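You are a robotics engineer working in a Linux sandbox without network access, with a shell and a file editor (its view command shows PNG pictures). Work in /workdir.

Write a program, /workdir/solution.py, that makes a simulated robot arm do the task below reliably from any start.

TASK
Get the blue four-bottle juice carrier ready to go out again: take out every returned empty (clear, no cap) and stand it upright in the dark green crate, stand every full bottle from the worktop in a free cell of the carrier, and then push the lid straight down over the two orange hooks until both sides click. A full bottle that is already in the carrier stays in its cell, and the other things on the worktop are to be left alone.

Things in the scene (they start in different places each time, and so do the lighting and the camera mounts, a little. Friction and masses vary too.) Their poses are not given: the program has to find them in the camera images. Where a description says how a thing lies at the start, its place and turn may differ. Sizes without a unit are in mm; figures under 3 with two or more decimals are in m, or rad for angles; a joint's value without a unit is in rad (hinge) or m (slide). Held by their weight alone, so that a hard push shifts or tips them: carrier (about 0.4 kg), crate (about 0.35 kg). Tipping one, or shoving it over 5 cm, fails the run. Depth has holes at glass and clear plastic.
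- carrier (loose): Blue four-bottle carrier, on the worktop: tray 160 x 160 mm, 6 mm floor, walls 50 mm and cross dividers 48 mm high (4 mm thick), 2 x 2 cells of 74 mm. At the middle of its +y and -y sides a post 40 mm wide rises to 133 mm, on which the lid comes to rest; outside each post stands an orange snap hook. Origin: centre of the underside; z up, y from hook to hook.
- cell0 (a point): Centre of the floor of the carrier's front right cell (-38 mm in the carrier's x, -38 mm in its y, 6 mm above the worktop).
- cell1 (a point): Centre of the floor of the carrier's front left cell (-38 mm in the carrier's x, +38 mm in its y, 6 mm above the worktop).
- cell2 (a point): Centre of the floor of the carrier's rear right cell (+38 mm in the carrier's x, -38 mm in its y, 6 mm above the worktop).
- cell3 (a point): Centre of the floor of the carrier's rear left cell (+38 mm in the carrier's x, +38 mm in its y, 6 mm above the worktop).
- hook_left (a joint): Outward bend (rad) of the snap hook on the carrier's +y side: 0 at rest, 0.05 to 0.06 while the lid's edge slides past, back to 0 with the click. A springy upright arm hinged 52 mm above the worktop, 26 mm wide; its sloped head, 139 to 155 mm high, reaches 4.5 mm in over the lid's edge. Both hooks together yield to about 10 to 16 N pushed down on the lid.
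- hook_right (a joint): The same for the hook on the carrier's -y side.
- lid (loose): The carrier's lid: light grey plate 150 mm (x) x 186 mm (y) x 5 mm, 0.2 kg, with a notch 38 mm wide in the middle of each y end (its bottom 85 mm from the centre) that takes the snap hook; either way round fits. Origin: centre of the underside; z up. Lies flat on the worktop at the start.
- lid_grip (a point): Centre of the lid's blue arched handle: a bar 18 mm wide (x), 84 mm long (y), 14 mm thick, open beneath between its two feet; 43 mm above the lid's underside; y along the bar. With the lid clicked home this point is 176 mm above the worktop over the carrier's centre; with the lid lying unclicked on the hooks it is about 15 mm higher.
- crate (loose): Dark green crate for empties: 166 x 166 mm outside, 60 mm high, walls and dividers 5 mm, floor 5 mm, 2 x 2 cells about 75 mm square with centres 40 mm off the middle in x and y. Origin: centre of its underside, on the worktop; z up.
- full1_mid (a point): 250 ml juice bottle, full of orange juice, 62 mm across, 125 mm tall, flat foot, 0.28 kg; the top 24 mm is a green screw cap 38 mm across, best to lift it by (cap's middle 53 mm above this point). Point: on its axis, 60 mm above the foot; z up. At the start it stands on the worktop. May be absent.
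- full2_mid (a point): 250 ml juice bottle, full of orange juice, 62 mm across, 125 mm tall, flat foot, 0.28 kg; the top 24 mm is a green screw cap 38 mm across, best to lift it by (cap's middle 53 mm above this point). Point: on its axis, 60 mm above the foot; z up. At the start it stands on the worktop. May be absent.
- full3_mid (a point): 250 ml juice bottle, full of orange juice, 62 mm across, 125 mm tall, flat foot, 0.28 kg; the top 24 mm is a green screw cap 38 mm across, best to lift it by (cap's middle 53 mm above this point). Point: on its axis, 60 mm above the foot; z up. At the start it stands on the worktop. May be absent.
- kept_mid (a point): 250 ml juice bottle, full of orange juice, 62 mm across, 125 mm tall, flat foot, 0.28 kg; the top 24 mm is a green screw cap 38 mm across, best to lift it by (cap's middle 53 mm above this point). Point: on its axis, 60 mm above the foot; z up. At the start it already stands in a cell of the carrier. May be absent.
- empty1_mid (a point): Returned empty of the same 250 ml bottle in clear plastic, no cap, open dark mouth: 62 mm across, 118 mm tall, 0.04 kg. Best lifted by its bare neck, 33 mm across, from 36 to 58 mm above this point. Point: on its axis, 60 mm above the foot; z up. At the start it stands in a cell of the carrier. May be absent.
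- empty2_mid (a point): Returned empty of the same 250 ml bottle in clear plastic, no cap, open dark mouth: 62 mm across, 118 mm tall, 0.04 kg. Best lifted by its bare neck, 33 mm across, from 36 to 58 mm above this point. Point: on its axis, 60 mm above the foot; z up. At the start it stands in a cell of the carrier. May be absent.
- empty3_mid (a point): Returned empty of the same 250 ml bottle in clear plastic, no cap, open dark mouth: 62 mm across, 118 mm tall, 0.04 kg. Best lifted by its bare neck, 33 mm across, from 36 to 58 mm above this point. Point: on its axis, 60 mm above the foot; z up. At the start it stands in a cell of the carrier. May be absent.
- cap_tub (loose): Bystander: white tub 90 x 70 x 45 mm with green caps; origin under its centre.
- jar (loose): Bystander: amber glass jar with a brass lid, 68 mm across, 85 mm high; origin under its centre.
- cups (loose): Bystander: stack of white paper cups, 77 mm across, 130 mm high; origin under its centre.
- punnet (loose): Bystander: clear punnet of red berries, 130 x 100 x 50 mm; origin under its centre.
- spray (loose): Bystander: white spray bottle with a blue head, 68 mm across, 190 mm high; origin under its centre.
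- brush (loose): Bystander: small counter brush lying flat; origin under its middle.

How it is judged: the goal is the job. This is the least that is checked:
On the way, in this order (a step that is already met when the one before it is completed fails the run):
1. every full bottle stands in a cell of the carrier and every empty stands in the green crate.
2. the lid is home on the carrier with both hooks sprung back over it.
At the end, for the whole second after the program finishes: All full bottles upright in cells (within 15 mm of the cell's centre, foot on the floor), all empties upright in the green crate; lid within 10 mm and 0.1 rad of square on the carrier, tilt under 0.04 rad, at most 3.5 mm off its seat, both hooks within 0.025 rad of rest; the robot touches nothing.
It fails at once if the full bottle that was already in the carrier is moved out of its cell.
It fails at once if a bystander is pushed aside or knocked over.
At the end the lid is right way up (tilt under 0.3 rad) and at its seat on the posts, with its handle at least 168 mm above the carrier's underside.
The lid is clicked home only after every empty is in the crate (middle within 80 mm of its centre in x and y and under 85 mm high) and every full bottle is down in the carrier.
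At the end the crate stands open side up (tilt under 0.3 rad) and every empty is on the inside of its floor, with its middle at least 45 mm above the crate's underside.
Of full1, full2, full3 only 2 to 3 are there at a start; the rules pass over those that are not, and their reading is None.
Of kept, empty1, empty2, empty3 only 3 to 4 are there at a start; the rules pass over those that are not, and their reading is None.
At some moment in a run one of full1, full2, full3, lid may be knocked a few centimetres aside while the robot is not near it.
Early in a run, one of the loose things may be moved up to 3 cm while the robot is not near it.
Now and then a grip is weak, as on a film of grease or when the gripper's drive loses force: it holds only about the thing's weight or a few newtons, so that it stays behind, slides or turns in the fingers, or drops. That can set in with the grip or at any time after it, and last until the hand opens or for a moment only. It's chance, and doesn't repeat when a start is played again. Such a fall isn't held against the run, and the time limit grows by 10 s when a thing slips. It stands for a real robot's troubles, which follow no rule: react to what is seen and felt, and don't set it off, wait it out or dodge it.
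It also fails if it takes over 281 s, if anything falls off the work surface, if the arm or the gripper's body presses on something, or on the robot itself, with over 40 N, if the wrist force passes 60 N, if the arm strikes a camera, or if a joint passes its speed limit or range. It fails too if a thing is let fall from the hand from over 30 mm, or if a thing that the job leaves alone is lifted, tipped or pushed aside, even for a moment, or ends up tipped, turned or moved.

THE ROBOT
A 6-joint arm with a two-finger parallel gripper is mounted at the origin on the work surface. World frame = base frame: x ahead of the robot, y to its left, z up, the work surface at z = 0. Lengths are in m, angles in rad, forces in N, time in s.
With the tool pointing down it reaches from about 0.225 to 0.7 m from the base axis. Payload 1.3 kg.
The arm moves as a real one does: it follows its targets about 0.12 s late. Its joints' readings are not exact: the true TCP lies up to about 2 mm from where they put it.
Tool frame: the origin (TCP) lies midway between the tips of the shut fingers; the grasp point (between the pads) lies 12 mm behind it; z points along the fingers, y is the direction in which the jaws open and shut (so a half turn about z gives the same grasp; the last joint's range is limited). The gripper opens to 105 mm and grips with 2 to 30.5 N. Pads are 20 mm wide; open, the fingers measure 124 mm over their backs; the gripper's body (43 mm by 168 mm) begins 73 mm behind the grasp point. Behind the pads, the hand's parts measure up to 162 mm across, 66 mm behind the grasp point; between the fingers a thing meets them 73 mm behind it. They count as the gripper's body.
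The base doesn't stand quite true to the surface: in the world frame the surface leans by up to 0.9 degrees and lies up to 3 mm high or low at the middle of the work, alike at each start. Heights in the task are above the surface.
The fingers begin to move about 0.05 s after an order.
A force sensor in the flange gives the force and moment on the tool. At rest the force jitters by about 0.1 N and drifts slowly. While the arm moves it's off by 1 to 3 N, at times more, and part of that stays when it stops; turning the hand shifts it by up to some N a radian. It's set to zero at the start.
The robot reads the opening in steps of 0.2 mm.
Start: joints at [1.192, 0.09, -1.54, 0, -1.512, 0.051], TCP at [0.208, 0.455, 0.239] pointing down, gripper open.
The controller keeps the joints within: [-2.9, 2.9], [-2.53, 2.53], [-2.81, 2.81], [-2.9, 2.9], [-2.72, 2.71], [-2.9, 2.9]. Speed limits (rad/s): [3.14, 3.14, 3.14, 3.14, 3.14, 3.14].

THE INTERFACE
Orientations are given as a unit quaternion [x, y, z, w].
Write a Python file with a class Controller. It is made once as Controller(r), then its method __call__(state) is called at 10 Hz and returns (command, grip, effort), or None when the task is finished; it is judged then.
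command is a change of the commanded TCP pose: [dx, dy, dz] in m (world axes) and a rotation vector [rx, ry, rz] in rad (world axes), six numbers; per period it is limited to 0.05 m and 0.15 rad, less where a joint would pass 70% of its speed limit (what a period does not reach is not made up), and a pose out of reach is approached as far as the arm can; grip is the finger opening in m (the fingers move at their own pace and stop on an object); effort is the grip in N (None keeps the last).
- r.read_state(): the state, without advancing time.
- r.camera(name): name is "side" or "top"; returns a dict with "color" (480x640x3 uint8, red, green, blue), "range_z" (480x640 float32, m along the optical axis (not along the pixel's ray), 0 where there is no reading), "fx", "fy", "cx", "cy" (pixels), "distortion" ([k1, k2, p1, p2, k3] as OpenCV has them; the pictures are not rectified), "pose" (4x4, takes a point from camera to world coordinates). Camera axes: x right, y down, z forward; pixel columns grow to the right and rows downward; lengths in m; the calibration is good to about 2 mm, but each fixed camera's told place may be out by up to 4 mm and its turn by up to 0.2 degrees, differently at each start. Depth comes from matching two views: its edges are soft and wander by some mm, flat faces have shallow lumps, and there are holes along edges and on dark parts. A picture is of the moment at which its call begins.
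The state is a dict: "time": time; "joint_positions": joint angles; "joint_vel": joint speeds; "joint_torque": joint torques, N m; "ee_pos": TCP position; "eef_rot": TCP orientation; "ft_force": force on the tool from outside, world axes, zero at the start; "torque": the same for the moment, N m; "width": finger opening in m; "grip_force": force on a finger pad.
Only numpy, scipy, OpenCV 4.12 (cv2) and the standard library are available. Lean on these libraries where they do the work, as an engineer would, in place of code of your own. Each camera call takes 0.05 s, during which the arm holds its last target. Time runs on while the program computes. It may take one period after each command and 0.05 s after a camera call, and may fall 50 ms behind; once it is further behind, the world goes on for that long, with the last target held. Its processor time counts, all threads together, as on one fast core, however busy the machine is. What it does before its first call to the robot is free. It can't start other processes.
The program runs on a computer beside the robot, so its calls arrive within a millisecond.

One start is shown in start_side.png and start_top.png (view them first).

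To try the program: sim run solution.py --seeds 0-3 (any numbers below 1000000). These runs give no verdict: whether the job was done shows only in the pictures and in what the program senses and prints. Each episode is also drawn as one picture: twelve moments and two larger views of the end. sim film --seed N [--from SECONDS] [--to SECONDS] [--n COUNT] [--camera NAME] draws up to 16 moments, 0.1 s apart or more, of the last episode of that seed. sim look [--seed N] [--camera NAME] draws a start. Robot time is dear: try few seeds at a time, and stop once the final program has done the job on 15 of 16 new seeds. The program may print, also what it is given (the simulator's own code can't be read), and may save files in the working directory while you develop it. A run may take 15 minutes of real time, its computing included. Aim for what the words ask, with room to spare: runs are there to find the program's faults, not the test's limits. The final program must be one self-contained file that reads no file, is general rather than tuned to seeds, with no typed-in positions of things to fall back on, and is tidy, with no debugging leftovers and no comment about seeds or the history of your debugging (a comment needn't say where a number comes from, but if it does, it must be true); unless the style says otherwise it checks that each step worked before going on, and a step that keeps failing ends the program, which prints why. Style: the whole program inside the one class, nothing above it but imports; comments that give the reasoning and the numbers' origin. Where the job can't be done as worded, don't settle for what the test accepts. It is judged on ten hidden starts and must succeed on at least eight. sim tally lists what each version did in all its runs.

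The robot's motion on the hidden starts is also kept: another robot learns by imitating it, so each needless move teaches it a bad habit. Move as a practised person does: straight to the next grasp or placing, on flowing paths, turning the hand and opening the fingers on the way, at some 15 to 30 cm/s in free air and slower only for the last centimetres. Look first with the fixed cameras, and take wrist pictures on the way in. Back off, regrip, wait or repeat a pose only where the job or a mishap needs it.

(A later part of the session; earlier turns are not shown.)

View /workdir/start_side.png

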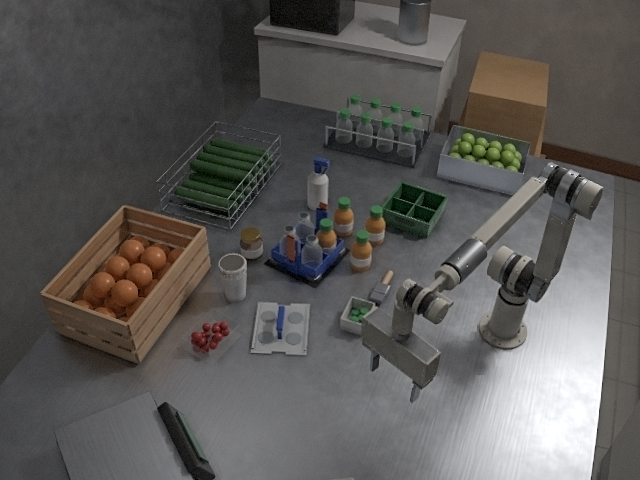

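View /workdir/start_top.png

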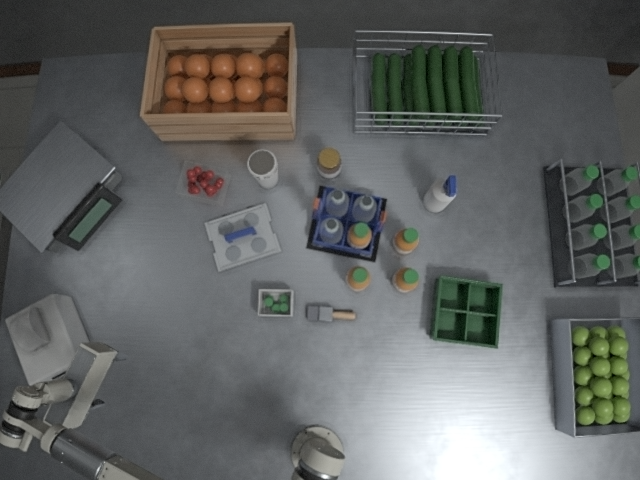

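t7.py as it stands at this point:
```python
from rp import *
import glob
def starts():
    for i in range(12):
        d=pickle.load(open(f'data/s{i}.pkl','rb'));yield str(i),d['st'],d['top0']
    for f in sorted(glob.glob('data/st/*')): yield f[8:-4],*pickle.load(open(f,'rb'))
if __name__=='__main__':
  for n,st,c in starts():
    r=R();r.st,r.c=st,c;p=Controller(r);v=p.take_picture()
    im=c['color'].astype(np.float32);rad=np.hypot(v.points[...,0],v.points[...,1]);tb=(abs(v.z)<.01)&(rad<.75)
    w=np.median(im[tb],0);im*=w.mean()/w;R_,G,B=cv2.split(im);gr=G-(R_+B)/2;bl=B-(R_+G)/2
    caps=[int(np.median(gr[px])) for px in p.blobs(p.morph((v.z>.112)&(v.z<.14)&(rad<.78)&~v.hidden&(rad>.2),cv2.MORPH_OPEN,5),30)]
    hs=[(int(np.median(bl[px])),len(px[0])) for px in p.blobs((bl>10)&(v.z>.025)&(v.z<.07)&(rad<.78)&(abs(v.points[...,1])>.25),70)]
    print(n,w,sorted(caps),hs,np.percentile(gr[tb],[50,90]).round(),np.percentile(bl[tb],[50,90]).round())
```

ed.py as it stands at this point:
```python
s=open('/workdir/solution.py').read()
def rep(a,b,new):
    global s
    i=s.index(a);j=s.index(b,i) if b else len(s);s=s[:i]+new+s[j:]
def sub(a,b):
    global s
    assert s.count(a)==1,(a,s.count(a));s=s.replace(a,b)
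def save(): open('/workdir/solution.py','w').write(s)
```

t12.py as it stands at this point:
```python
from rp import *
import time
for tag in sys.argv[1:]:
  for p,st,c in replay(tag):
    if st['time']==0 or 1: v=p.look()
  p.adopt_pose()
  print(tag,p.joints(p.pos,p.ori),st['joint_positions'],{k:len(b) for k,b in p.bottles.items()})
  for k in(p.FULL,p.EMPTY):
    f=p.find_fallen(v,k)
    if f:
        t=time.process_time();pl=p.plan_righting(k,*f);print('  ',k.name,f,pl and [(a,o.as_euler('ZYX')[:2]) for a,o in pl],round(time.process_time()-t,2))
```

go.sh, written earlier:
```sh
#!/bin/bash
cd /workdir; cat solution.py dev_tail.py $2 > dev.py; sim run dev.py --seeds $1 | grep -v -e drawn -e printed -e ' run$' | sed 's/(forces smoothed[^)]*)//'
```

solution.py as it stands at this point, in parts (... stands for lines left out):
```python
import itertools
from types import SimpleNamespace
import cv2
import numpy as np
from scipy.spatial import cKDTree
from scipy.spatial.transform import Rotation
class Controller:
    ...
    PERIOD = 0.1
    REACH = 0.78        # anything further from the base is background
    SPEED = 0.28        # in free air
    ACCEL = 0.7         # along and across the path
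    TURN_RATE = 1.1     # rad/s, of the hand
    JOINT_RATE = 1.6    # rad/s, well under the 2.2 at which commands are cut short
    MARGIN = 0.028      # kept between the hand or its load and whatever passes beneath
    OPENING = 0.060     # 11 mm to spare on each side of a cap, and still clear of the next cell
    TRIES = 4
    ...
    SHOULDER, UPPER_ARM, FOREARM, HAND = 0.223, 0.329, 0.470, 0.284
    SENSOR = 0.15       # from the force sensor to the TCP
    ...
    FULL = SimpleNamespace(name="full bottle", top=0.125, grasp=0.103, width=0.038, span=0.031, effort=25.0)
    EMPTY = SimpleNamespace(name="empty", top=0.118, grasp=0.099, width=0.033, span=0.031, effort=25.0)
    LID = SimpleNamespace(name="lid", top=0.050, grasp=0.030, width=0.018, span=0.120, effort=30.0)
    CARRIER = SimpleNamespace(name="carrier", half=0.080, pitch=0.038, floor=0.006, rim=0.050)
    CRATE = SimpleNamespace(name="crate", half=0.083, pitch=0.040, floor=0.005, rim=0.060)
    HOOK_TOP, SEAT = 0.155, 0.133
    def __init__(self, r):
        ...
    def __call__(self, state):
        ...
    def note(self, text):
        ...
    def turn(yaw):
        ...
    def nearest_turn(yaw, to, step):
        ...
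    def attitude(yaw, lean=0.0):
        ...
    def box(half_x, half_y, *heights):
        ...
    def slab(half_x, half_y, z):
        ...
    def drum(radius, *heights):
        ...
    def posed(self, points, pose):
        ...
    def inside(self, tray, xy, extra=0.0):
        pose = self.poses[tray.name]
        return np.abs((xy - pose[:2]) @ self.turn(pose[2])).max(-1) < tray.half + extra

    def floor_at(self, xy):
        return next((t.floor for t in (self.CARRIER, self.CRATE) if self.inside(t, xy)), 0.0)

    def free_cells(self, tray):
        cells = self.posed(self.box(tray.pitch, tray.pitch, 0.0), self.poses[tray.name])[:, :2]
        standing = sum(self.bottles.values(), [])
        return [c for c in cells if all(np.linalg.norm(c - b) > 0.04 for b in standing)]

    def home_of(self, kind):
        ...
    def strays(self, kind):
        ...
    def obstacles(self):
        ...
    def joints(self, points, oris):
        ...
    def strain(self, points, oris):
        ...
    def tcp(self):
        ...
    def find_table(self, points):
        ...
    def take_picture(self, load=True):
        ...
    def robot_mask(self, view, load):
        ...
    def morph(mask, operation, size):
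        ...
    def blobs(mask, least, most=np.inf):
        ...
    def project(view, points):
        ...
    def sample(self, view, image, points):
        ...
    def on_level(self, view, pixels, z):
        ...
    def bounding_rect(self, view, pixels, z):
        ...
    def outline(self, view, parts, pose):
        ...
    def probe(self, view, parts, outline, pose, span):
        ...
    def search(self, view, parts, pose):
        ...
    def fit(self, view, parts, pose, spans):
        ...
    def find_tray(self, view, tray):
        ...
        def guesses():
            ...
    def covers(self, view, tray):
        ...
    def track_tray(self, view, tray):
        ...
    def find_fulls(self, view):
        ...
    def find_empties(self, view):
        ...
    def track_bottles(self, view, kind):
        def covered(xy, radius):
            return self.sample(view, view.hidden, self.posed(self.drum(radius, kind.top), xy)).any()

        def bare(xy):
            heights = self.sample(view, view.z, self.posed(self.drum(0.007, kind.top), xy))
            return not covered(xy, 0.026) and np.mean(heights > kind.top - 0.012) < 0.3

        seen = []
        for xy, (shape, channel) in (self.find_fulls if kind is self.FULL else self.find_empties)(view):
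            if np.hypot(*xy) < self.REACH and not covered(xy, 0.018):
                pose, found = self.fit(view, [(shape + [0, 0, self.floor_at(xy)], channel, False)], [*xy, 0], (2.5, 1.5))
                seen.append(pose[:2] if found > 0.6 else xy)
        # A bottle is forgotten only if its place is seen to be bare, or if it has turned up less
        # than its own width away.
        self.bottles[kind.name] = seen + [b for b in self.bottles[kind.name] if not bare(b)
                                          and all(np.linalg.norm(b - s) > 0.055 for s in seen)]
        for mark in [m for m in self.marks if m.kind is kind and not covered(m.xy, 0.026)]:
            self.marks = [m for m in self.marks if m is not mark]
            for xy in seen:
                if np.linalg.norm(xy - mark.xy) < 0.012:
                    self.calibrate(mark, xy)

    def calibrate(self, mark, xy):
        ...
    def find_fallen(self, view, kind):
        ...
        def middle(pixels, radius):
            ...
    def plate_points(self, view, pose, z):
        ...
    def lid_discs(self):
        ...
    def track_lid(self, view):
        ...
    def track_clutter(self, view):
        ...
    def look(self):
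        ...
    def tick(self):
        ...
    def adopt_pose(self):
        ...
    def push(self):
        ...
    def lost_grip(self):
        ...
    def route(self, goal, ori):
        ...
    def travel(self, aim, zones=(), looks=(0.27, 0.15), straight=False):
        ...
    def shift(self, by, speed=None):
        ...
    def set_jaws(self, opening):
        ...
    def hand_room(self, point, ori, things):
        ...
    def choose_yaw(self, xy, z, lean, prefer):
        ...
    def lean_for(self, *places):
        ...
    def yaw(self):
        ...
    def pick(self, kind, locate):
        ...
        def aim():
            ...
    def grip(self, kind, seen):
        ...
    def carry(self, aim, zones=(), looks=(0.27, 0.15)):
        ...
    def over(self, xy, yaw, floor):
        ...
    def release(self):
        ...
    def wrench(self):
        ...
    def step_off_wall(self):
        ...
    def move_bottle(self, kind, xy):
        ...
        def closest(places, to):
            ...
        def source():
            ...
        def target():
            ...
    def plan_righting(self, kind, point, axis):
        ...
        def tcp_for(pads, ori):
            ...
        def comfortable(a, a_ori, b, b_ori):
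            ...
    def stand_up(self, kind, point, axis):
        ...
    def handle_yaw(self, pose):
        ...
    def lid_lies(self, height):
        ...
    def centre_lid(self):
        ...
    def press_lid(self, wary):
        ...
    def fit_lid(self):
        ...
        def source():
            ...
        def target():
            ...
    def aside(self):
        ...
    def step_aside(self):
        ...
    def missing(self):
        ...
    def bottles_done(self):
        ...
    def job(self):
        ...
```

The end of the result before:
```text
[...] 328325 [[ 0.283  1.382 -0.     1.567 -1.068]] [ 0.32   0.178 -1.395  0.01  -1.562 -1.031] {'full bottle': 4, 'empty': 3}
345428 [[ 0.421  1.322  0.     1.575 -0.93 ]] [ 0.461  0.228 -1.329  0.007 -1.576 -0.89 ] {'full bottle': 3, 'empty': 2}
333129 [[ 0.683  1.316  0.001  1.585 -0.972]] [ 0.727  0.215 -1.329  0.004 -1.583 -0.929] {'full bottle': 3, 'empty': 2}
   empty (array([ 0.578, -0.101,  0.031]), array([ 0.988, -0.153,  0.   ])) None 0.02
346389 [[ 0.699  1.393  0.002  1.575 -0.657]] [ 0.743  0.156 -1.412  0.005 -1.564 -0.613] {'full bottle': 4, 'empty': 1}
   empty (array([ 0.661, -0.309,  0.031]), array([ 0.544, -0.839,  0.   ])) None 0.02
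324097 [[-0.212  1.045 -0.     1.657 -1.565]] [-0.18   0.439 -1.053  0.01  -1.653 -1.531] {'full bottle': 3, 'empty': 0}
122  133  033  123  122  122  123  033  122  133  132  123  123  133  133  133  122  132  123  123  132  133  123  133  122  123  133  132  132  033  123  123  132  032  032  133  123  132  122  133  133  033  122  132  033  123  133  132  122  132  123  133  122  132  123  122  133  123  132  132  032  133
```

```bash
cd /workdir; cat > t14.py <<'E'
from t7 import *
def stat(p,v):
    o=[]
    for b in p.bottles['full bottle']:
        P=p.posed(p.drum(.024,.085),b)
        if not p.sample(v,v.hidden,P).any(): o.append((p.sample(v,v.is_orange|v.is_green,P).mean(),p.sample(v,v.is_orange,P).mean()))
    return o
A=[]
for n,st,c in starts():
    r=R();r.st,r.c=st,c;p=Controller(r);v=p.look();A+=stat(p,v)
for tag in(330547,331549,355166,328734):
  for p,st,c in replay(tag):
    v=p.look()
    if not p.lid_lies(.2): A+=stat(p,v)
print(np.percentile(A,[0,1,5,50],axis=0))
for p,st,c in replay(328325): v=p.look()
print(stat(p,v))
E
python3 t14.py
```

```text
[[0.   0.  ]
 [0.65 0.5 ]
 [0.65 0.55]
 [0.85 0.6 ]]
[(np.float64(0.85), np.float64(0.7)), (np.float64(0.75), np.float64(0.35)), (np.float64(0.9), np.float64(0.6)), (np.float64(0.9), np.float64(0.6))]
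```

```bash
cd /workdir; python3 - <<'E'
from ed import *
sub("    def free_cells(",'''    def can_stand(self, xy):
        """False over a tray's wall, where a bottle can only lean."""
        for tray in (self.CARRIER, self.CRATE):
            if self.inside(tray, xy, 0.018):
                return np.linalg.norm(self.cells(tray) - xy, axis=1).min() < 0.024
        return True

    def cells(self, tray):
        return self.posed(self.box(tray.pitch, tray.pitch, 0.0), self.poses[tray.name])[:, :2]

    def free_cells(''')
sub("""        cells = self.posed(self.box(tray.pitch, tray.pitch, 0.0), self.poses[tray.name])[:, :2]
        standing""","        standing")
sub("return [c for c in cells if","return [c for c in self.cells(tray) if")
sub("if np.hypot(*xy) < self.REACH and not covered(xy, 0.018):","if np.hypot(*xy) < self.REACH and self.can_stand(xy) and not covered(xy, 0.018):")
save()
E
python3 t12.py 328325; head -14 inj3.py | sed '/def step_aside/,$d' > inj4.py; cat inj4.py | tail -3; ./go.sh 21-22 inj4.py; ./go.sh 26-27 inj4.py
```

```text
328325 [[ 0.283  1.382 -0.     1.567 -1.068]] [ 0.32   0.178 -1.395  0.01  -1.562 -1.031] {'full bottle': 3, 'empty': 3}
   full bottle (array([ 0.551, -0.132,  0.111]), array([ 0.267, -0.716,  0.645])) [(array([ 0.551, -0.131,  0.099]), array([-1.214,  0.12 ])), (array([ 0.423, -0.268,  0.106]), array([-1.214, -0.75 ]))] 0.02
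            s.dt+=1
            if s.dt==2: s.opening=0.;s.dropped=2
        return super().lost_grip()
seed 21: ran (57.32 s, 0.62 s of it while the program computed)
  peaks : {'wrist_N': 24.72, 'joint_speed': 0.4}
    19.4 s: DEV drop full bottle
    19.8 s: DEV weak full bottle 0.0 at [ 0.553 -0.016  0.289]
    19.9 s: the full bottle slipped from the hand
    21.5 s: the hand can't get at the fallen full bottle
    22.9 s: the hand can't get at the fallen full bottle
    24.6 s: standing up a fallen full bottle
    33.6 s: DEV full bottle moved 31 tcp dist 0.24
    47.1 s: DEV carrier moved [ 3.2 -1.4 19.7] tcp dist 0.22
    47.1 s: DEV full bottle moved 12 tcp dist 0.19
    51.4 s: DEV centre [-1.9  0.7 -4.9] 0.28 -0.0020
    53.1 s: DEV pressed 0.1314
    55.4 s: DEV lid [2.3 0.6 2.7] 0.1334 [-0. -0.  1.]
    55.4 s: the bottles are in place and the lid is home
    tag 354355 looks 41 cpu max 0.136 sd [0.8 1.6] e [-0.   0.7]->[ 0.1 -0.1]; e [0.4 0.4]->[-0.  0.]; f [-0.4  2.8]->[-0.7 -1.5]; f [10.2 -5.9]->[-0.7 -1.5]
seed 22: ran (70.4 s, 0.75 s of it while the program computed)
  peaks : {'wrist_N': 26.48, 'joint_speed': 0.42}
    5.0 s: DEV full bottle moved 16 tcp dist 0.31
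    5.7 s: DEV weak empty 7.0 at [0.432 0.27  0.242]
    8.9 s: DEV empty moved 5 tcp dist 0.23
    28.9 s: DEV drop full bottle
    29.2 s: DEV weak full bottle 0.0 at [ 0.529 -0.073  0.247]
    29.3 s: the full bottle slipped from the hand
    31.0 s: standing up a fallen full bottle
    40.2 s: DEV full bottle moved 5 tcp dist 0.21
    64.7 s: DEV centre [ 0.3  0.6 -2.8] 0.25 -0.0015
    66.3 s: DEV pressed 0.1322
    68.4 s: DEV lid [ 3.0000e+00 -7.0000e-01  3.1386e+03] 0.1332 [-0. -0.  1.]
    68.4 s: the bottles are in place and the lid is home
    tag 328325 looks 50 cpu max 0.145 sd [0.6 1. ] e [1.1 4.9]->[ 0.8 -0.4]; e [0.2 0.8]->[ 0.9 -0.4]; e [0.3 0.9]->[ 0.9 -0.4]; f [1.  0.2]->[ 0.8 -0.7]; f [-0.2 -0.3]->[ 1.  -0.2]; f [ 0.6 -0.1]->[ 1.  -0.2]
seed 26: ran (48.57 s, 0.52 s of it while the program computed)
  peaks : {'wrist_N': 25.39, 'joint_speed': 0.25}
    25.5 s: DEV drop full bottle
    25.8 s: DEV weak full bottle 0.0 at [0.601 0.069 0.288]
    25.9 s: the full bottle slipped from the hand
    27.6 s: DEV full bottle count 2->3
    36.0 s: DEV full bottle moved 4 tcp dist 0.26
    38.7 s: DEV weak lid 16.0 at [ 0.401 -0.378  0.035]
    38.7 s: weak grip on the lid (16 N): gripping it anew
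    42.9 s: DEV centre [1.7 3.4 6.6] 0.35 0.0005
    44.5 s: DEV pressed 0.1319
    46.8 s: DEV lid [ 3.6  1.  -1.4] 0.1321 [-0. -0.  1.]
    46.8 s: the bottles are in place and the lid is home
    tag 360764 looks 38 cpu max 0.133 sd [0.9 2.5] e [-2.2  0.7]->[ 1.7 -0.8]; e [-0.2 -1. ]->[ 1.7 -0.8]; e [-0.7 -1.7]->[ 1.9 -0.7]; f [-4.2 -1. ]->[3.7 2.2]
seed 27: ran (61.03 s, 0.68 s of it while the program computed)
  peaks : {'wrist_N': 24.06, 'joint_speed': 0.45}
    3.2 s: DEV full bottle moved 21 tcp dist 0.44
    10.5 s: DEV drop full bottle
    10.9 s: DEV weak full bottle 0.0 at [ 0.497 -0.019  0.21 ]
    11.0 s: the full bottle slipped from the hand
    12.6 s: standing up a fallen full bottle
    20.8 s: DEV full bottle moved 8 tcp dist 0.26
    44.6 s: DEV weak full bottle 11.3 at [0.299 0.191 0.102]
    44.6 s: weak grip on the full bottle (11 N): gripping it anew
    55.1 s: DEV centre [ 0.6 -0.3 -4.3] 0.25 -0.0004
    56.7 s: DEV pressed 0.1316
    59.1 s: DEV lid [ 2.   1.  -2.6] 0.1325 [-0. -0.  1.]
    59.1 s: the bottles are in place and the lid is home
    tag 332535 looks 46 cpu max 0.132 sd [0.9 0.9] e [2.6 0.2]->[-1.7  0.8]; e [2.2 0.3]->[-3.  -0.6]; f [-1.4 -0.7]->[-2.9 -0.5]; e [ 2.1 -0.2]->[-2.9 -0.4]
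```

```bash
cd /workdir && wc solution.py && sed -n 1,420p solution.py
```

```bash
cd /workdir && sed -n 421,800p solution.py
```

```bash
cd /workdir && sed -n '801,$p' solution.py; cat dev_tail.py go.sh ed.py
```

```text
 1070  6881 58661 solution.py
import itertools
from types import SimpleNamespace

import cv2
import numpy as np
from scipy.spatial import cKDTree
from scipy.spatial.transform import Rotation


class Controller:
    """Swaps the empties in the carrier for full bottles and clicks the lid home.

    The job is a generator that yields one command per period. All planning is done in the
    worktop's frame (z = height above the surface), which the first picture gives. Poses of
    things are (x, y, yaw) as the top camera sees them; `offset` takes them to the arm's frame.
    """

    PERIOD = 0.1
    REACH = 0.78        # anything further from the base is background
    SPEED = 0.28        # in free air
    ACCEL = 0.7         # along and across the path
    TURN_RATE = 1.1     # rad/s, of the hand
    JOINT_RATE = 1.6    # rad/s, well under the 2.2 at which commands are cut short
    MARGIN = 0.028      # kept between the hand or its load and whatever passes beneath
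    OPENING = 0.060     # 11 mm to spare on each side of a cap, and still clear of the next cell
    TRIES = 4

    # Fitted to logged joint angles and TCP positions.
    SHOULDER, UPPER_ARM, FOREARM, HAND = 0.223, 0.329, 0.470, 0.284

    SENSOR = 0.15       # from the force sensor to the TCP

    # From the task's sizes. `grasp` is the fingertips' height above the foot that puts the pads
    # on the cap, neck or handle; `span` is the thing's radius seen from above.
    FULL = SimpleNamespace(name="full bottle", top=0.125, grasp=0.103, width=0.038, span=0.031, effort=25.0)
    EMPTY = SimpleNamespace(name="empty", top=0.118, grasp=0.099, width=0.033, span=0.031, effort=25.0)
    LID = SimpleNamespace(name="lid", top=0.050, grasp=0.030, width=0.018, span=0.120, effort=30.0)
    CARRIER = SimpleNamespace(name="carrier", half=0.080, pitch=0.038, floor=0.006, rim=0.050)
    CRATE = SimpleNamespace(name="crate", half=0.083, pitch=0.040, floor=0.005, rim=0.060)
    HOOK_TOP, SEAT = 0.155, 0.133

    def __init__(self, r):
        cv2.setNumThreads(1)                              # all threads' time counts
        self.r = r
        self.state = None
        self.steps = self.job()
        self.rays = self.table = self.white = None
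        self.poses = {}                                   # of carrier and crate, by name
        self.lid = self.counts = self.view = None
        self.bottles = {self.FULL.name: [], self.EMPTY.name: []}
        self.clutter = np.zeros((0, 3))
        self.offset = np.zeros(3)
        self.offset_cov = np.eye(2) * 0.003 ** 2          # 4 mm and 0.2 degrees at worst
        self.marks = []                                   # set-down bottles not yet seen again
        self.held = None
        self.opening, self.effort = self.OPENING, self.EMPTY.effort
        self.lifts = []                                   # recent vertical forces

    def __call__(self, state):
        self.state = state
        try:
            return next(self.steps, None)
        except RuntimeError as why:
            print(f"Giving up at {state['time']:.1f} s: {why}")
            return None

    def note(self, text):
        print(f"{self.state['time']:.1f} s: {text}")

    # ------------------------------------------------------------------ geometry

    @staticmethod
    def turn(yaw):
        return np.array([[np.cos(yaw), -np.sin(yaw)], [np.sin(yaw), np.cos(yaw)]])

    @staticmethod
    def nearest_turn(yaw, to, step):
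        """The yaw nearest `to` among those that a symmetry of `step` makes alike."""
        return yaw + step * np.round((to - yaw) / step)

    @staticmethod
    def attitude(yaw, lean=0.0):
        """Tool pointing down with its x axis at `yaw`, the fingers leaning towards that side."""
        return Rotation.from_euler("ZYX", np.stack(np.broadcast_arrays(yaw, -lean, np.pi), -1))

    @staticmethod
    def box(half_x, half_y, *heights):
        return np.array(list(itertools.product((-half_x, half_x), (-half_y, half_y), heights)))

    @staticmethod
    def slab(half_x, half_y, z):
        return np.mgrid[-half_x:half_x:9j, -half_y:half_y:9j, z:z:1j].reshape(3, -1).T

    @staticmethod
    def drum(radius, *heights):
        a = np.linspace(0, 2 * np.pi, 20, endpoint=False)
        return np.vstack([np.c_[radius * np.cos(a), radius * np.sin(a), np.full(20, z)] for z in heights])

    def posed(self, points, pose):
        yaw = pose[2] if len(pose) > 2 else 0.0
        return np.c_[points[:, :2] @ self.turn(yaw).T + pose[:2], points[:, 2]]

    def inside(self, tray, xy, extra=0.0):
        pose = self.poses[tray.name]
        return np.abs((xy - pose[:2]) @ self.turn(pose[2])).max(-1) < tray.half + extra

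    def floor_at(self, xy):
        return next((t.floor for t in (self.CARRIER, self.CRATE) if self.inside(t, xy)), 0.0)

    def can_stand(self, xy):
        """False over a tray's wall, where a bottle can only lean."""
        for tray in (self.CARRIER, self.CRATE):
            if self.inside(tray, xy, 0.018):
                return np.linalg.norm(self.cells(tray) - xy, axis=1).min() < 0.024
        return True

    def cells(self, tray):
        return self.posed(self.box(tray.pitch, tray.pitch, 0.0), self.poses[tray.name])[:, :2]

    def free_cells(self, tray):
        standing = sum(self.bottles.values(), [])
        return [c for c in self.cells(tray) if all(np.linalg.norm(c - b) > 0.04 for b in standing)]

    def home_of(self, kind):
        return self.CARRIER if kind is self.FULL else self.CRATE

    def strays(self, kind):
        return [b for b in self.bottles[kind.name] if not self.inside(self.home_of(kind), b)]

    def obstacles(self):
        """Points on top of everything that stands on the worktop."""
        post = np.array([[x, s * y, z] for x in (-0.02, 0, 0.02) for s in (-1, 1)
                         for y, z in ((0.076, self.SEAT), (0.083, self.HOOK_TOP), (0.095, self.HOOK_TOP))])
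        parts = [self.clutter, self.posed(post, self.poses["carrier"])]
        for tray in (self.CARRIER, self.CRATE):
            parts.append(self.posed(self.slab(tray.half, tray.half, tray.rim), self.poses[tray.name]))
        for kind in (self.FULL, self.EMPTY):
            shape = np.vstack([self.drum(kind.width / 2, kind.top), self.drum(kind.span, 0.085)])
            parts += [self.posed(shape + [0, 0, self.floor_at(b)], b) for b in self.bottles[kind.name]]
        if self.lid:
            shape = np.vstack([self.slab(0.075, 0.093, 0.005), self.slab(0.009, 0.042, self.LID.top)])
            parts.append(self.posed(shape + [0, 0, self.lid.base[2]], self.lid.pose))
        return np.vstack(parts)

    def joints(self, points, oris):
        """Approximate base, elbow and three wrist angles for TCP poses; the elbow is 0 when stretched."""
        x, y, z = np.atleast_2d(points - self.HAND * oris.apply([0, 0, 1]) - [0, 0, self.SHOULDER]).T
        cosine = (x * x + y * y + z * z - self.UPPER_ARM ** 2 - self.FOREARM ** 2) / (2 * self.UPPER_ARM * self.FOREARM)
        base, elbow = np.arctan2(y, x), np.arccos(np.clip(cosine, -1, 1))
        pitch = np.arctan2(np.hypot(x, y), z) + np.arctan2(self.UPPER_ARM * np.sin(elbow),
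                                                           self.FOREARM + self.UPPER_ARM * np.cos(elbow))
        wrist = Rotation.from_euler("ZY", np.c_[base, pitch]).inv() * oris * Rotation.from_euler("Z", np.pi)
        return np.c_[base, elbow, wrist.as_euler("ZYZ")]

    def strain(self, points, oris):
        """How far (rad) each pose takes the joints towards a limit or a stretched elbow or wrist."""
        q = self.joints(points, oris)
        return (np.maximum(0, [-2.0, 0.45, -1.5, 0.45, -2.2] - q) + np.maximum(0, q - [2.0, 2.6, 1.5, 2.5, 2.2])).sum(1)

    def tcp(self):
        return self.table[:3, :3].T @ (self.state["ee_pos"] - self.table[:3, 3])

    # ------------------------------------------------------------------ pictures

    def find_table(self, points):
        """Fits the worktop's plane, dropping points that stand out of it."""
        p = points[::3, ::3].reshape(-1, 3).astype(float)
        p = p[(np.abs(p[:, 2]) < 0.025) & (p[:, 0] > 0.15) & (np.hypot(p[:, 0], p[:, 1]) < self.REACH)]
        terms, keep = np.c_[p[:, :2], np.ones(len(p))], np.ones(len(p), bool)
        for _ in range(6):
            plane = np.linalg.lstsq(terms[keep], p[keep, 2], rcond=None)[0]
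            error = p[:, 2] - terms @ plane
            keep = np.abs(error) < 2.5 * error[keep].std()
        self.table = np.eye(4)
        self.table[:3, :3] = Rotation.from_rotvec([plane[1], -plane[0], 0]).as_matrix()
        self.table[2, 3] = plane[2]
        # The surface is within 3 mm of z = 0 and the camera's height within 4 mm, so a good half
        # of the height seen at the middle of the work is the camera's error.
        self.offset[2] = -0.6 * (terms[keep].mean(0) @ plane)

    def take_picture(self, load=True):
        self.state = self.r.read_state()
        shot = self.r.camera("top")
        lens = np.array([[shot["fx"], 0, shot["cx"]], [0, shot["fy"], shot["cy"]], [0, 0, 1]])
        depth = shot["range_z"]
        if self.rays is None:
            pixels = np.dstack(np.meshgrid(*map(np.arange, depth.shape[::-1]))).astype(np.float32)
            flat = cv2.undistortPoints(pixels.reshape(-1, 1, 2), lens, shot["distortion"])
            self.rays = np.dstack([flat.reshape(pixels.shape), np.ones_like(depth)])
            self.find_table(cv2.transform(self.rays * depth[..., None], shot["pose"][:3]))
        pose = np.linalg.inv(self.table) @ shot["pose"]
        points = cv2.transform(self.rays * depth[..., None], pose[:3])
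        z = np.where(depth == 0, -1, points[..., 2])
        if self.white is None:                            # the worktop is grey
            self.white = np.median(shot["color"][::4, ::4][np.abs(z[::4, ::4]) < 0.01], axis=0)
        r, g, b = cv2.split(cv2.transform(shot["color"].astype(np.float32), np.diag(self.white.mean() / self.white)))
        # Glare adds white, which spoils ratios of the colours but leaves their differences.
        view = SimpleNamespace(
            lens=lens, distortion=shot["distortion"], pose=pose, points=points, depth=depth, hole=depth == 0, z=z,
            g=g, b=b,
            dark=(r + g + b) / -3, blue=b - (r + g) / 2, green=g - (r + b) / 2,
            is_blue=0.95 * b > np.maximum(r, g) + 4, is_green=0.95 * g > np.maximum(r, b) + 4,
            is_orange=(r > b + 25) & (r > g + 10))
        view.hidden = self.robot_mask(view, load)
        return view

    def robot_mask(self, view, load):
        """Pixels taken by the arm (all that is higher than the spray bottle), hand and load."""
        mask = (view.z > 0.21).astype(np.uint8)
        ori = Rotation.from_quat(self.state["eef_rot"])
        parts = [self.box(0.024, 0.087, -0.16, -0.075), self.box(0.012, self.state["width"] / 2 + 0.01, -0.08, 0)]
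        if self.held and load:
            parts.append(self.box(0.093, 0.075, self.held.hang) if self.held.kind is self.LID
                         else self.drum(self.held.kind.span, 0, self.held.hang))
        for part in parts:
            outline = cv2.convexHull(self.project(view, ori.apply(part) + self.tcp()).astype(np.int32))
            cv2.fillConvexPoly(mask, outline, 1)
        return self.morph(mask, cv2.MORPH_DILATE, 9)

    @staticmethod
    def morph(mask, operation, size):
        kernel = cv2.getStructuringElement(cv2.MORPH_ELLIPSE, (size, size))
        return cv2.morphologyEx(mask.astype(np.uint8), operation, kernel) > 0

    @staticmethod
    def blobs(mask, least, most=np.inf):
        """Pixel indices of the mask's patches of that area, largest first."""
        _, labels, stats, _ = cv2.connectedComponentsWithStats(mask.astype(np.uint8))
        for k in np.argsort(-stats[1:, 4]) + 1:
            x, y, w, h, area = stats[k]
            if least <= area <= most:
                rows, cols = np.nonzero(labels[y:y + h, x:x + w] == k)
                yield rows + y, cols + x

    @staticmethod
    def project(view, points):
        local = (points - view.pose[:3, 3]) @ view.pose[:3, :3]
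        return cv2.projectPoints(local, np.zeros(3), np.zeros(3), view.lens, view.distortion)[0].reshape(-1, 2)

    def sample(self, view, image, points):
        if not len(points):
            return np.zeros(0, image.dtype)
        cols, rows = np.clip(self.project(view, points).round().astype(int), 0, np.array(image.shape[1::-1]) - 1).T
        return image[rows, cols]

    def on_level(self, view, pixels, z):
        """Where the pixels' rays reach the height z: much sharper than the depth picture."""
        rays = self.rays[pixels] @ view.pose[:3, :3].T
        return view.pose[:2, 3] + rays[:, :2] * (z - view.pose[2, 3]) / rays[:, 2:]

    def bounding_rect(self, view, pixels, z):
        """Pose and size of the least rectangle round the pixels, its y along the longer side."""
        centre, size, angle = cv2.minAreaRect(self.on_level(view, pixels, z).astype(np.float32) * 1000)
        yaw = np.radians(angle) + (np.pi / 2 if size[0] > size[1] else 0)
        return np.r_[np.array(centre) / 1000, yaw], np.sort(size) / 1000

    def outline(self, view, parts, pose):
        """Points a pixel apart on the outlines of convex parts, their outward normals and their part.

        A part is (corner points, channel, ridge): its outline is where the channel drops on the
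        way out or, for a ridge, where it peaks.
        """
        points, normals, owner = [], [], []
        for n, (corners, _, _) in enumerate(parts):
            uv = self.project(view, self.posed(corners, pose))
            a = cv2.convexHull(uv.astype(np.float32), returnPoints=False).ravel()
            b = np.roll(a, -1)
            lengths = np.linalg.norm(uv[b] - uv[a], axis=1)
            ends = np.r_[0, np.cumsum(lengths)]
            along = np.arange(0.5, ends[-1])
            edge = np.searchsorted(ends, along) - 1
            share = ((along - ends[edge]) / lengths[edge])[:, None]
            points.append(corners[a[edge]] * (1 - share) + corners[b[edge]] * share)
            normals.append(((uv[b] - uv[a])[:, ::-1] * [1, -1] / lengths[:, None])[edge])
            owner.append(np.full(len(along), n))
        return tuple(map(np.concatenate, (points, normals, owner)))

    def probe(self, view, parts, outline, pose, span):
        """Scans `span` pixels to each side of the outline.

        Returns the steps across it, the edge strength per point and step, how far each point
        moves across with x, y and yaw, and whether it is in sight.
        """
        points, normals, owner = outline
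        placed = self.posed(points, pose)
        uv = self.project(view, placed)
        steps = np.arange(-span - 1.5, span + 1.51, 0.25)
        grid = (uv[:, None] + steps[:, None] * normals[:, None]).astype(np.float32)
        response = []
        for n, (_, channel, ridge) in enumerate(parts):
            line = cv2.remap(channel, grid[owner == n], None, cv2.INTER_CUBIC)
            response.append(line[:, 6:-6] - np.maximum(line[:, :-12], line[:, 12:]) if ridge
                            else line[:, 2:-10] - line[:, 10:-2])
        slopes = np.column_stack([((self.project(view, self.posed(points, pose + d)) - uv) * normals).sum(1) / 1e-4
                                  for d in np.eye(3) * 1e-4])
        return steps[6:-6], np.vstack(response), slopes, ~self.sample(view, view.hidden, placed)

    def search(self, view, parts, pose):
        """Tries all poses within 35 mm and 0.12 rad; returns the best and its share of the votes.

        A point's vote is capped, so that a few glaring edges can't outvote many faint ones.
        """
        outline = tuple(a[::4] for a in self.outline(view, parts, pose))
        steps, response, slopes, visible = self.probe(view, parts, outline, pose, 28)
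        if visible.mean() < 0.5:
            return pose, 0.0
        votes = np.clip(response[visible] / 8, 0, 1)
        moves = [np.linspace(-0.035, 0.035, 29)] * 2 + [np.linspace(-0.12, 0.12, 9)]
        x, y, yaw = (np.outer(4 * slope, move).astype(np.float32) for slope, move in zip(slopes[visible].T, moves))
        columns = (x[:, :, None, None] + y[:, None, :, None] + (yaw + len(steps) / 2)[:, None, None, :]).astype(np.int16)
        score = np.mean([row.take(picks, mode="clip") for row, picks in zip(votes, columns)], axis=0)
        best = np.unravel_index(score.argmax(), score.shape)
        if score[14, 14, 4] > score[best] - 0.08:         # no clear sign of a move
            return pose, score[14, 14, 4]
        return pose + [move[k] for move, k in zip(moves, best)], score[best]

    def fit(self, view, parts, pose, spans):
        """Moves (x, y, yaw) until the parts' outlines lie on the picture's edges, by robust least squares.

        `spans` are the search widths in pixels, one per round. Returns the pose and the share of
        the outline that was found.
        """
        pose = np.array(pose, float)
        outline = self.outline(view, parts, pose)
        for span in spans:
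            steps, response, slopes, visible = self.probe(view, parts, outline, pose, span)
            best, strength = response.argmax(1), response.max(1)
            peak = np.clip(response - 0.7 * strength[:, None], 0, None) * (np.abs(steps - steps[best, None]) < 1.3)
            shift = peak @ steps / (peak.sum(1) + 1e-9)
            usable = visible & (strength > max(2.0, 0.3 * np.median(strength))) & (best > 0) & (best < len(steps) - 1)
            # A fourth unknown swells the outline, so that blur can't pull the fit to one side.
            slopes, change = np.c_[slopes, np.ones(len(slopes))], np.zeros(4)
            for scale in (3, 1.5, 0.7, 0.5, 0.5):
                weight = usable / (1 + ((shift - slopes @ change) / scale) ** 2)
                change = np.linalg.solve(slopes.T @ (weight[:, None] * slopes) + np.diag([100, 100, 10, 20]),
                                         slopes.T @ (weight * shift))
            pose += change[:3]
        return pose, np.mean(usable & (np.abs(shift - slopes @ change) < 0.8))

    # ------------------------------------------------------------------ finding things

    def find_tray(self, view, tray):
        """Searches round the last known pose, then round each large patch of the tray's colour."""
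        if tray is self.CARRIER:
            strong, colour = view.is_blue, view.blue
            # The walls' tops catch the light: one loop of bright lines round each cell.
            lines = [(self.box(0.039, 0.039, 0.049) + centre, view.b, True) for centre in self.box(0.039, 0.039, 0.0)]
        else:
            strong, colour = view.is_green, view.green
            # The rim's inner edge, and the dividers (52 mm high in rectified pictures).
            lines = [(self.box(0.078, 0.078, tray.rim), view.dark, False),
                     (self.box(0.075, 1e-4, 0.052), view.g, True), (self.box(1e-4, 0.075, 0.052), view.g, True)]

        def guesses():
            if tray.name in self.poses:
                yield self.poses[tray.name]
                if self.covers(view, tray):
                    return
            for mask in (strong, cv2.blur(colour, (5, 5)) > 4):       # the second for heavy glare
                for pixels in self.blobs(self.morph(mask & (view.z < 0.07) & ~view.hidden, cv2.MORPH_CLOSE, 9), 700):
                    rect, size = self.bounding_rect(view, pixels, 0.035)
                    if np.hypot(*rect[:2]) < self.REACH and 0.14 < size[0] and size[1] < 0.24:
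                        yield rect

        for guess in guesses():
            pose, score = self.search(view, lines + [(self.box(tray.half, tray.half, 0.012, tray.rim), colour, False)], guess)
            self.dbg = (tray.name, score, 0, 0, pose)
            if score > 0.36:
                pose, found = self.fit(view, lines, pose, (1.5, 1.5))
                self.dbg = (tray.name, score, found, self.sample(view, view.hidden, self.posed(self.drum(0.085, tray.rim), pose)).mean(), pose)
                return pose
        return None

    def covers(self, view, tray):
        return self.sample(view, view.hidden, self.posed(self.drum(0.085, tray.rim), self.poses[tray.name])).any()

    def track_tray(self, view, tray):
        old = self.poses.get(tray.name)
        if old is not None and self.inside(tray, self.tcp()[:2], 0.03):
            return                                        # mostly hidden under the hand
        pose = self.find_tray(view, tray)
        if pose is None:
            return
        if old is not None:
            pose[2] = self.nearest_turn(pose[2], old[2], np.pi / 2)
            if self.covers(view, tray) and np.linalg.norm(pose[:2] - old[:2]) < 0.004:
                return                                    # the last clear view is the better one
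        elif tray is self.CARRIER:
            # The tray is square; the hooks tell which way its y axis runs.
            hooks = view.points[(view.z > 0.11) & (view.z < 0.17)][:, :2]
            hooks = np.abs((hooks - pose[:2]) @ self.turn(pose[2]))
            votes = ((np.abs(hooks - 0.085) < 0.012) & (hooks[:, ::-1] < 0.02)).sum(0)
            pose[2] += np.pi / 2 * (votes[0] > votes[1])
        self.poses[tray.name] = pose

    def find_fulls(self, view):
        """Green caps at a standing bottle's height, with orange juice round them."""
        for pixels in self.blobs(view.is_green & (view.z > 0.10) & (view.z < 0.145), 70, 400):
            xy = self.on_level(view, pixels, 0.12).mean(0)
            upright = abs(np.percentile(view.z[pixels], 70) - self.floor_at(xy) - self.FULL.top) < 0.009
            if upright and self.sample(view, view.is_orange, self.posed(self.drum(0.026, 0.085), xy)).mean() > 0.3:
                # The cap's shaded side hardly shows, so only its upper third counts for the outline.
                yield xy, (self.drum(0.018, 0.117, self.FULL.top), view.green)

    def find_empties(self, view):
        """A mouth is an island of depth at an empty's height, in the hole that the clear body makes."""
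        level = cv2.medianBlur(((view.z > 0.10) & (view.z < 0.14)).astype(np.uint8), 3)
        for pixels in self.blobs(self.morph(level, cv2.MORPH_OPEN, 5), 25, 220):
            xy = self.on_level(view, pixels, 0.121).mean(0)
            if self.sample(view, view.hole, self.posed(self.drum(0.025, 0.08), xy)).mean() > 0.5:
                yield xy, (self.drum(0.012, self.EMPTY.top), view.dark)

    def track_bottles(self, view, kind):
        def covered(xy, radius):
            return self.sample(view, view.hidden, self.posed(self.drum(radius, kind.top), xy)).any()

        def bare(xy):
            heights = self.sample(view, view.z, self.posed(self.drum(0.007, kind.top), xy))
            return not covered(xy, 0.026) and np.mean(heights > kind.top - 0.012) < 0.3
```

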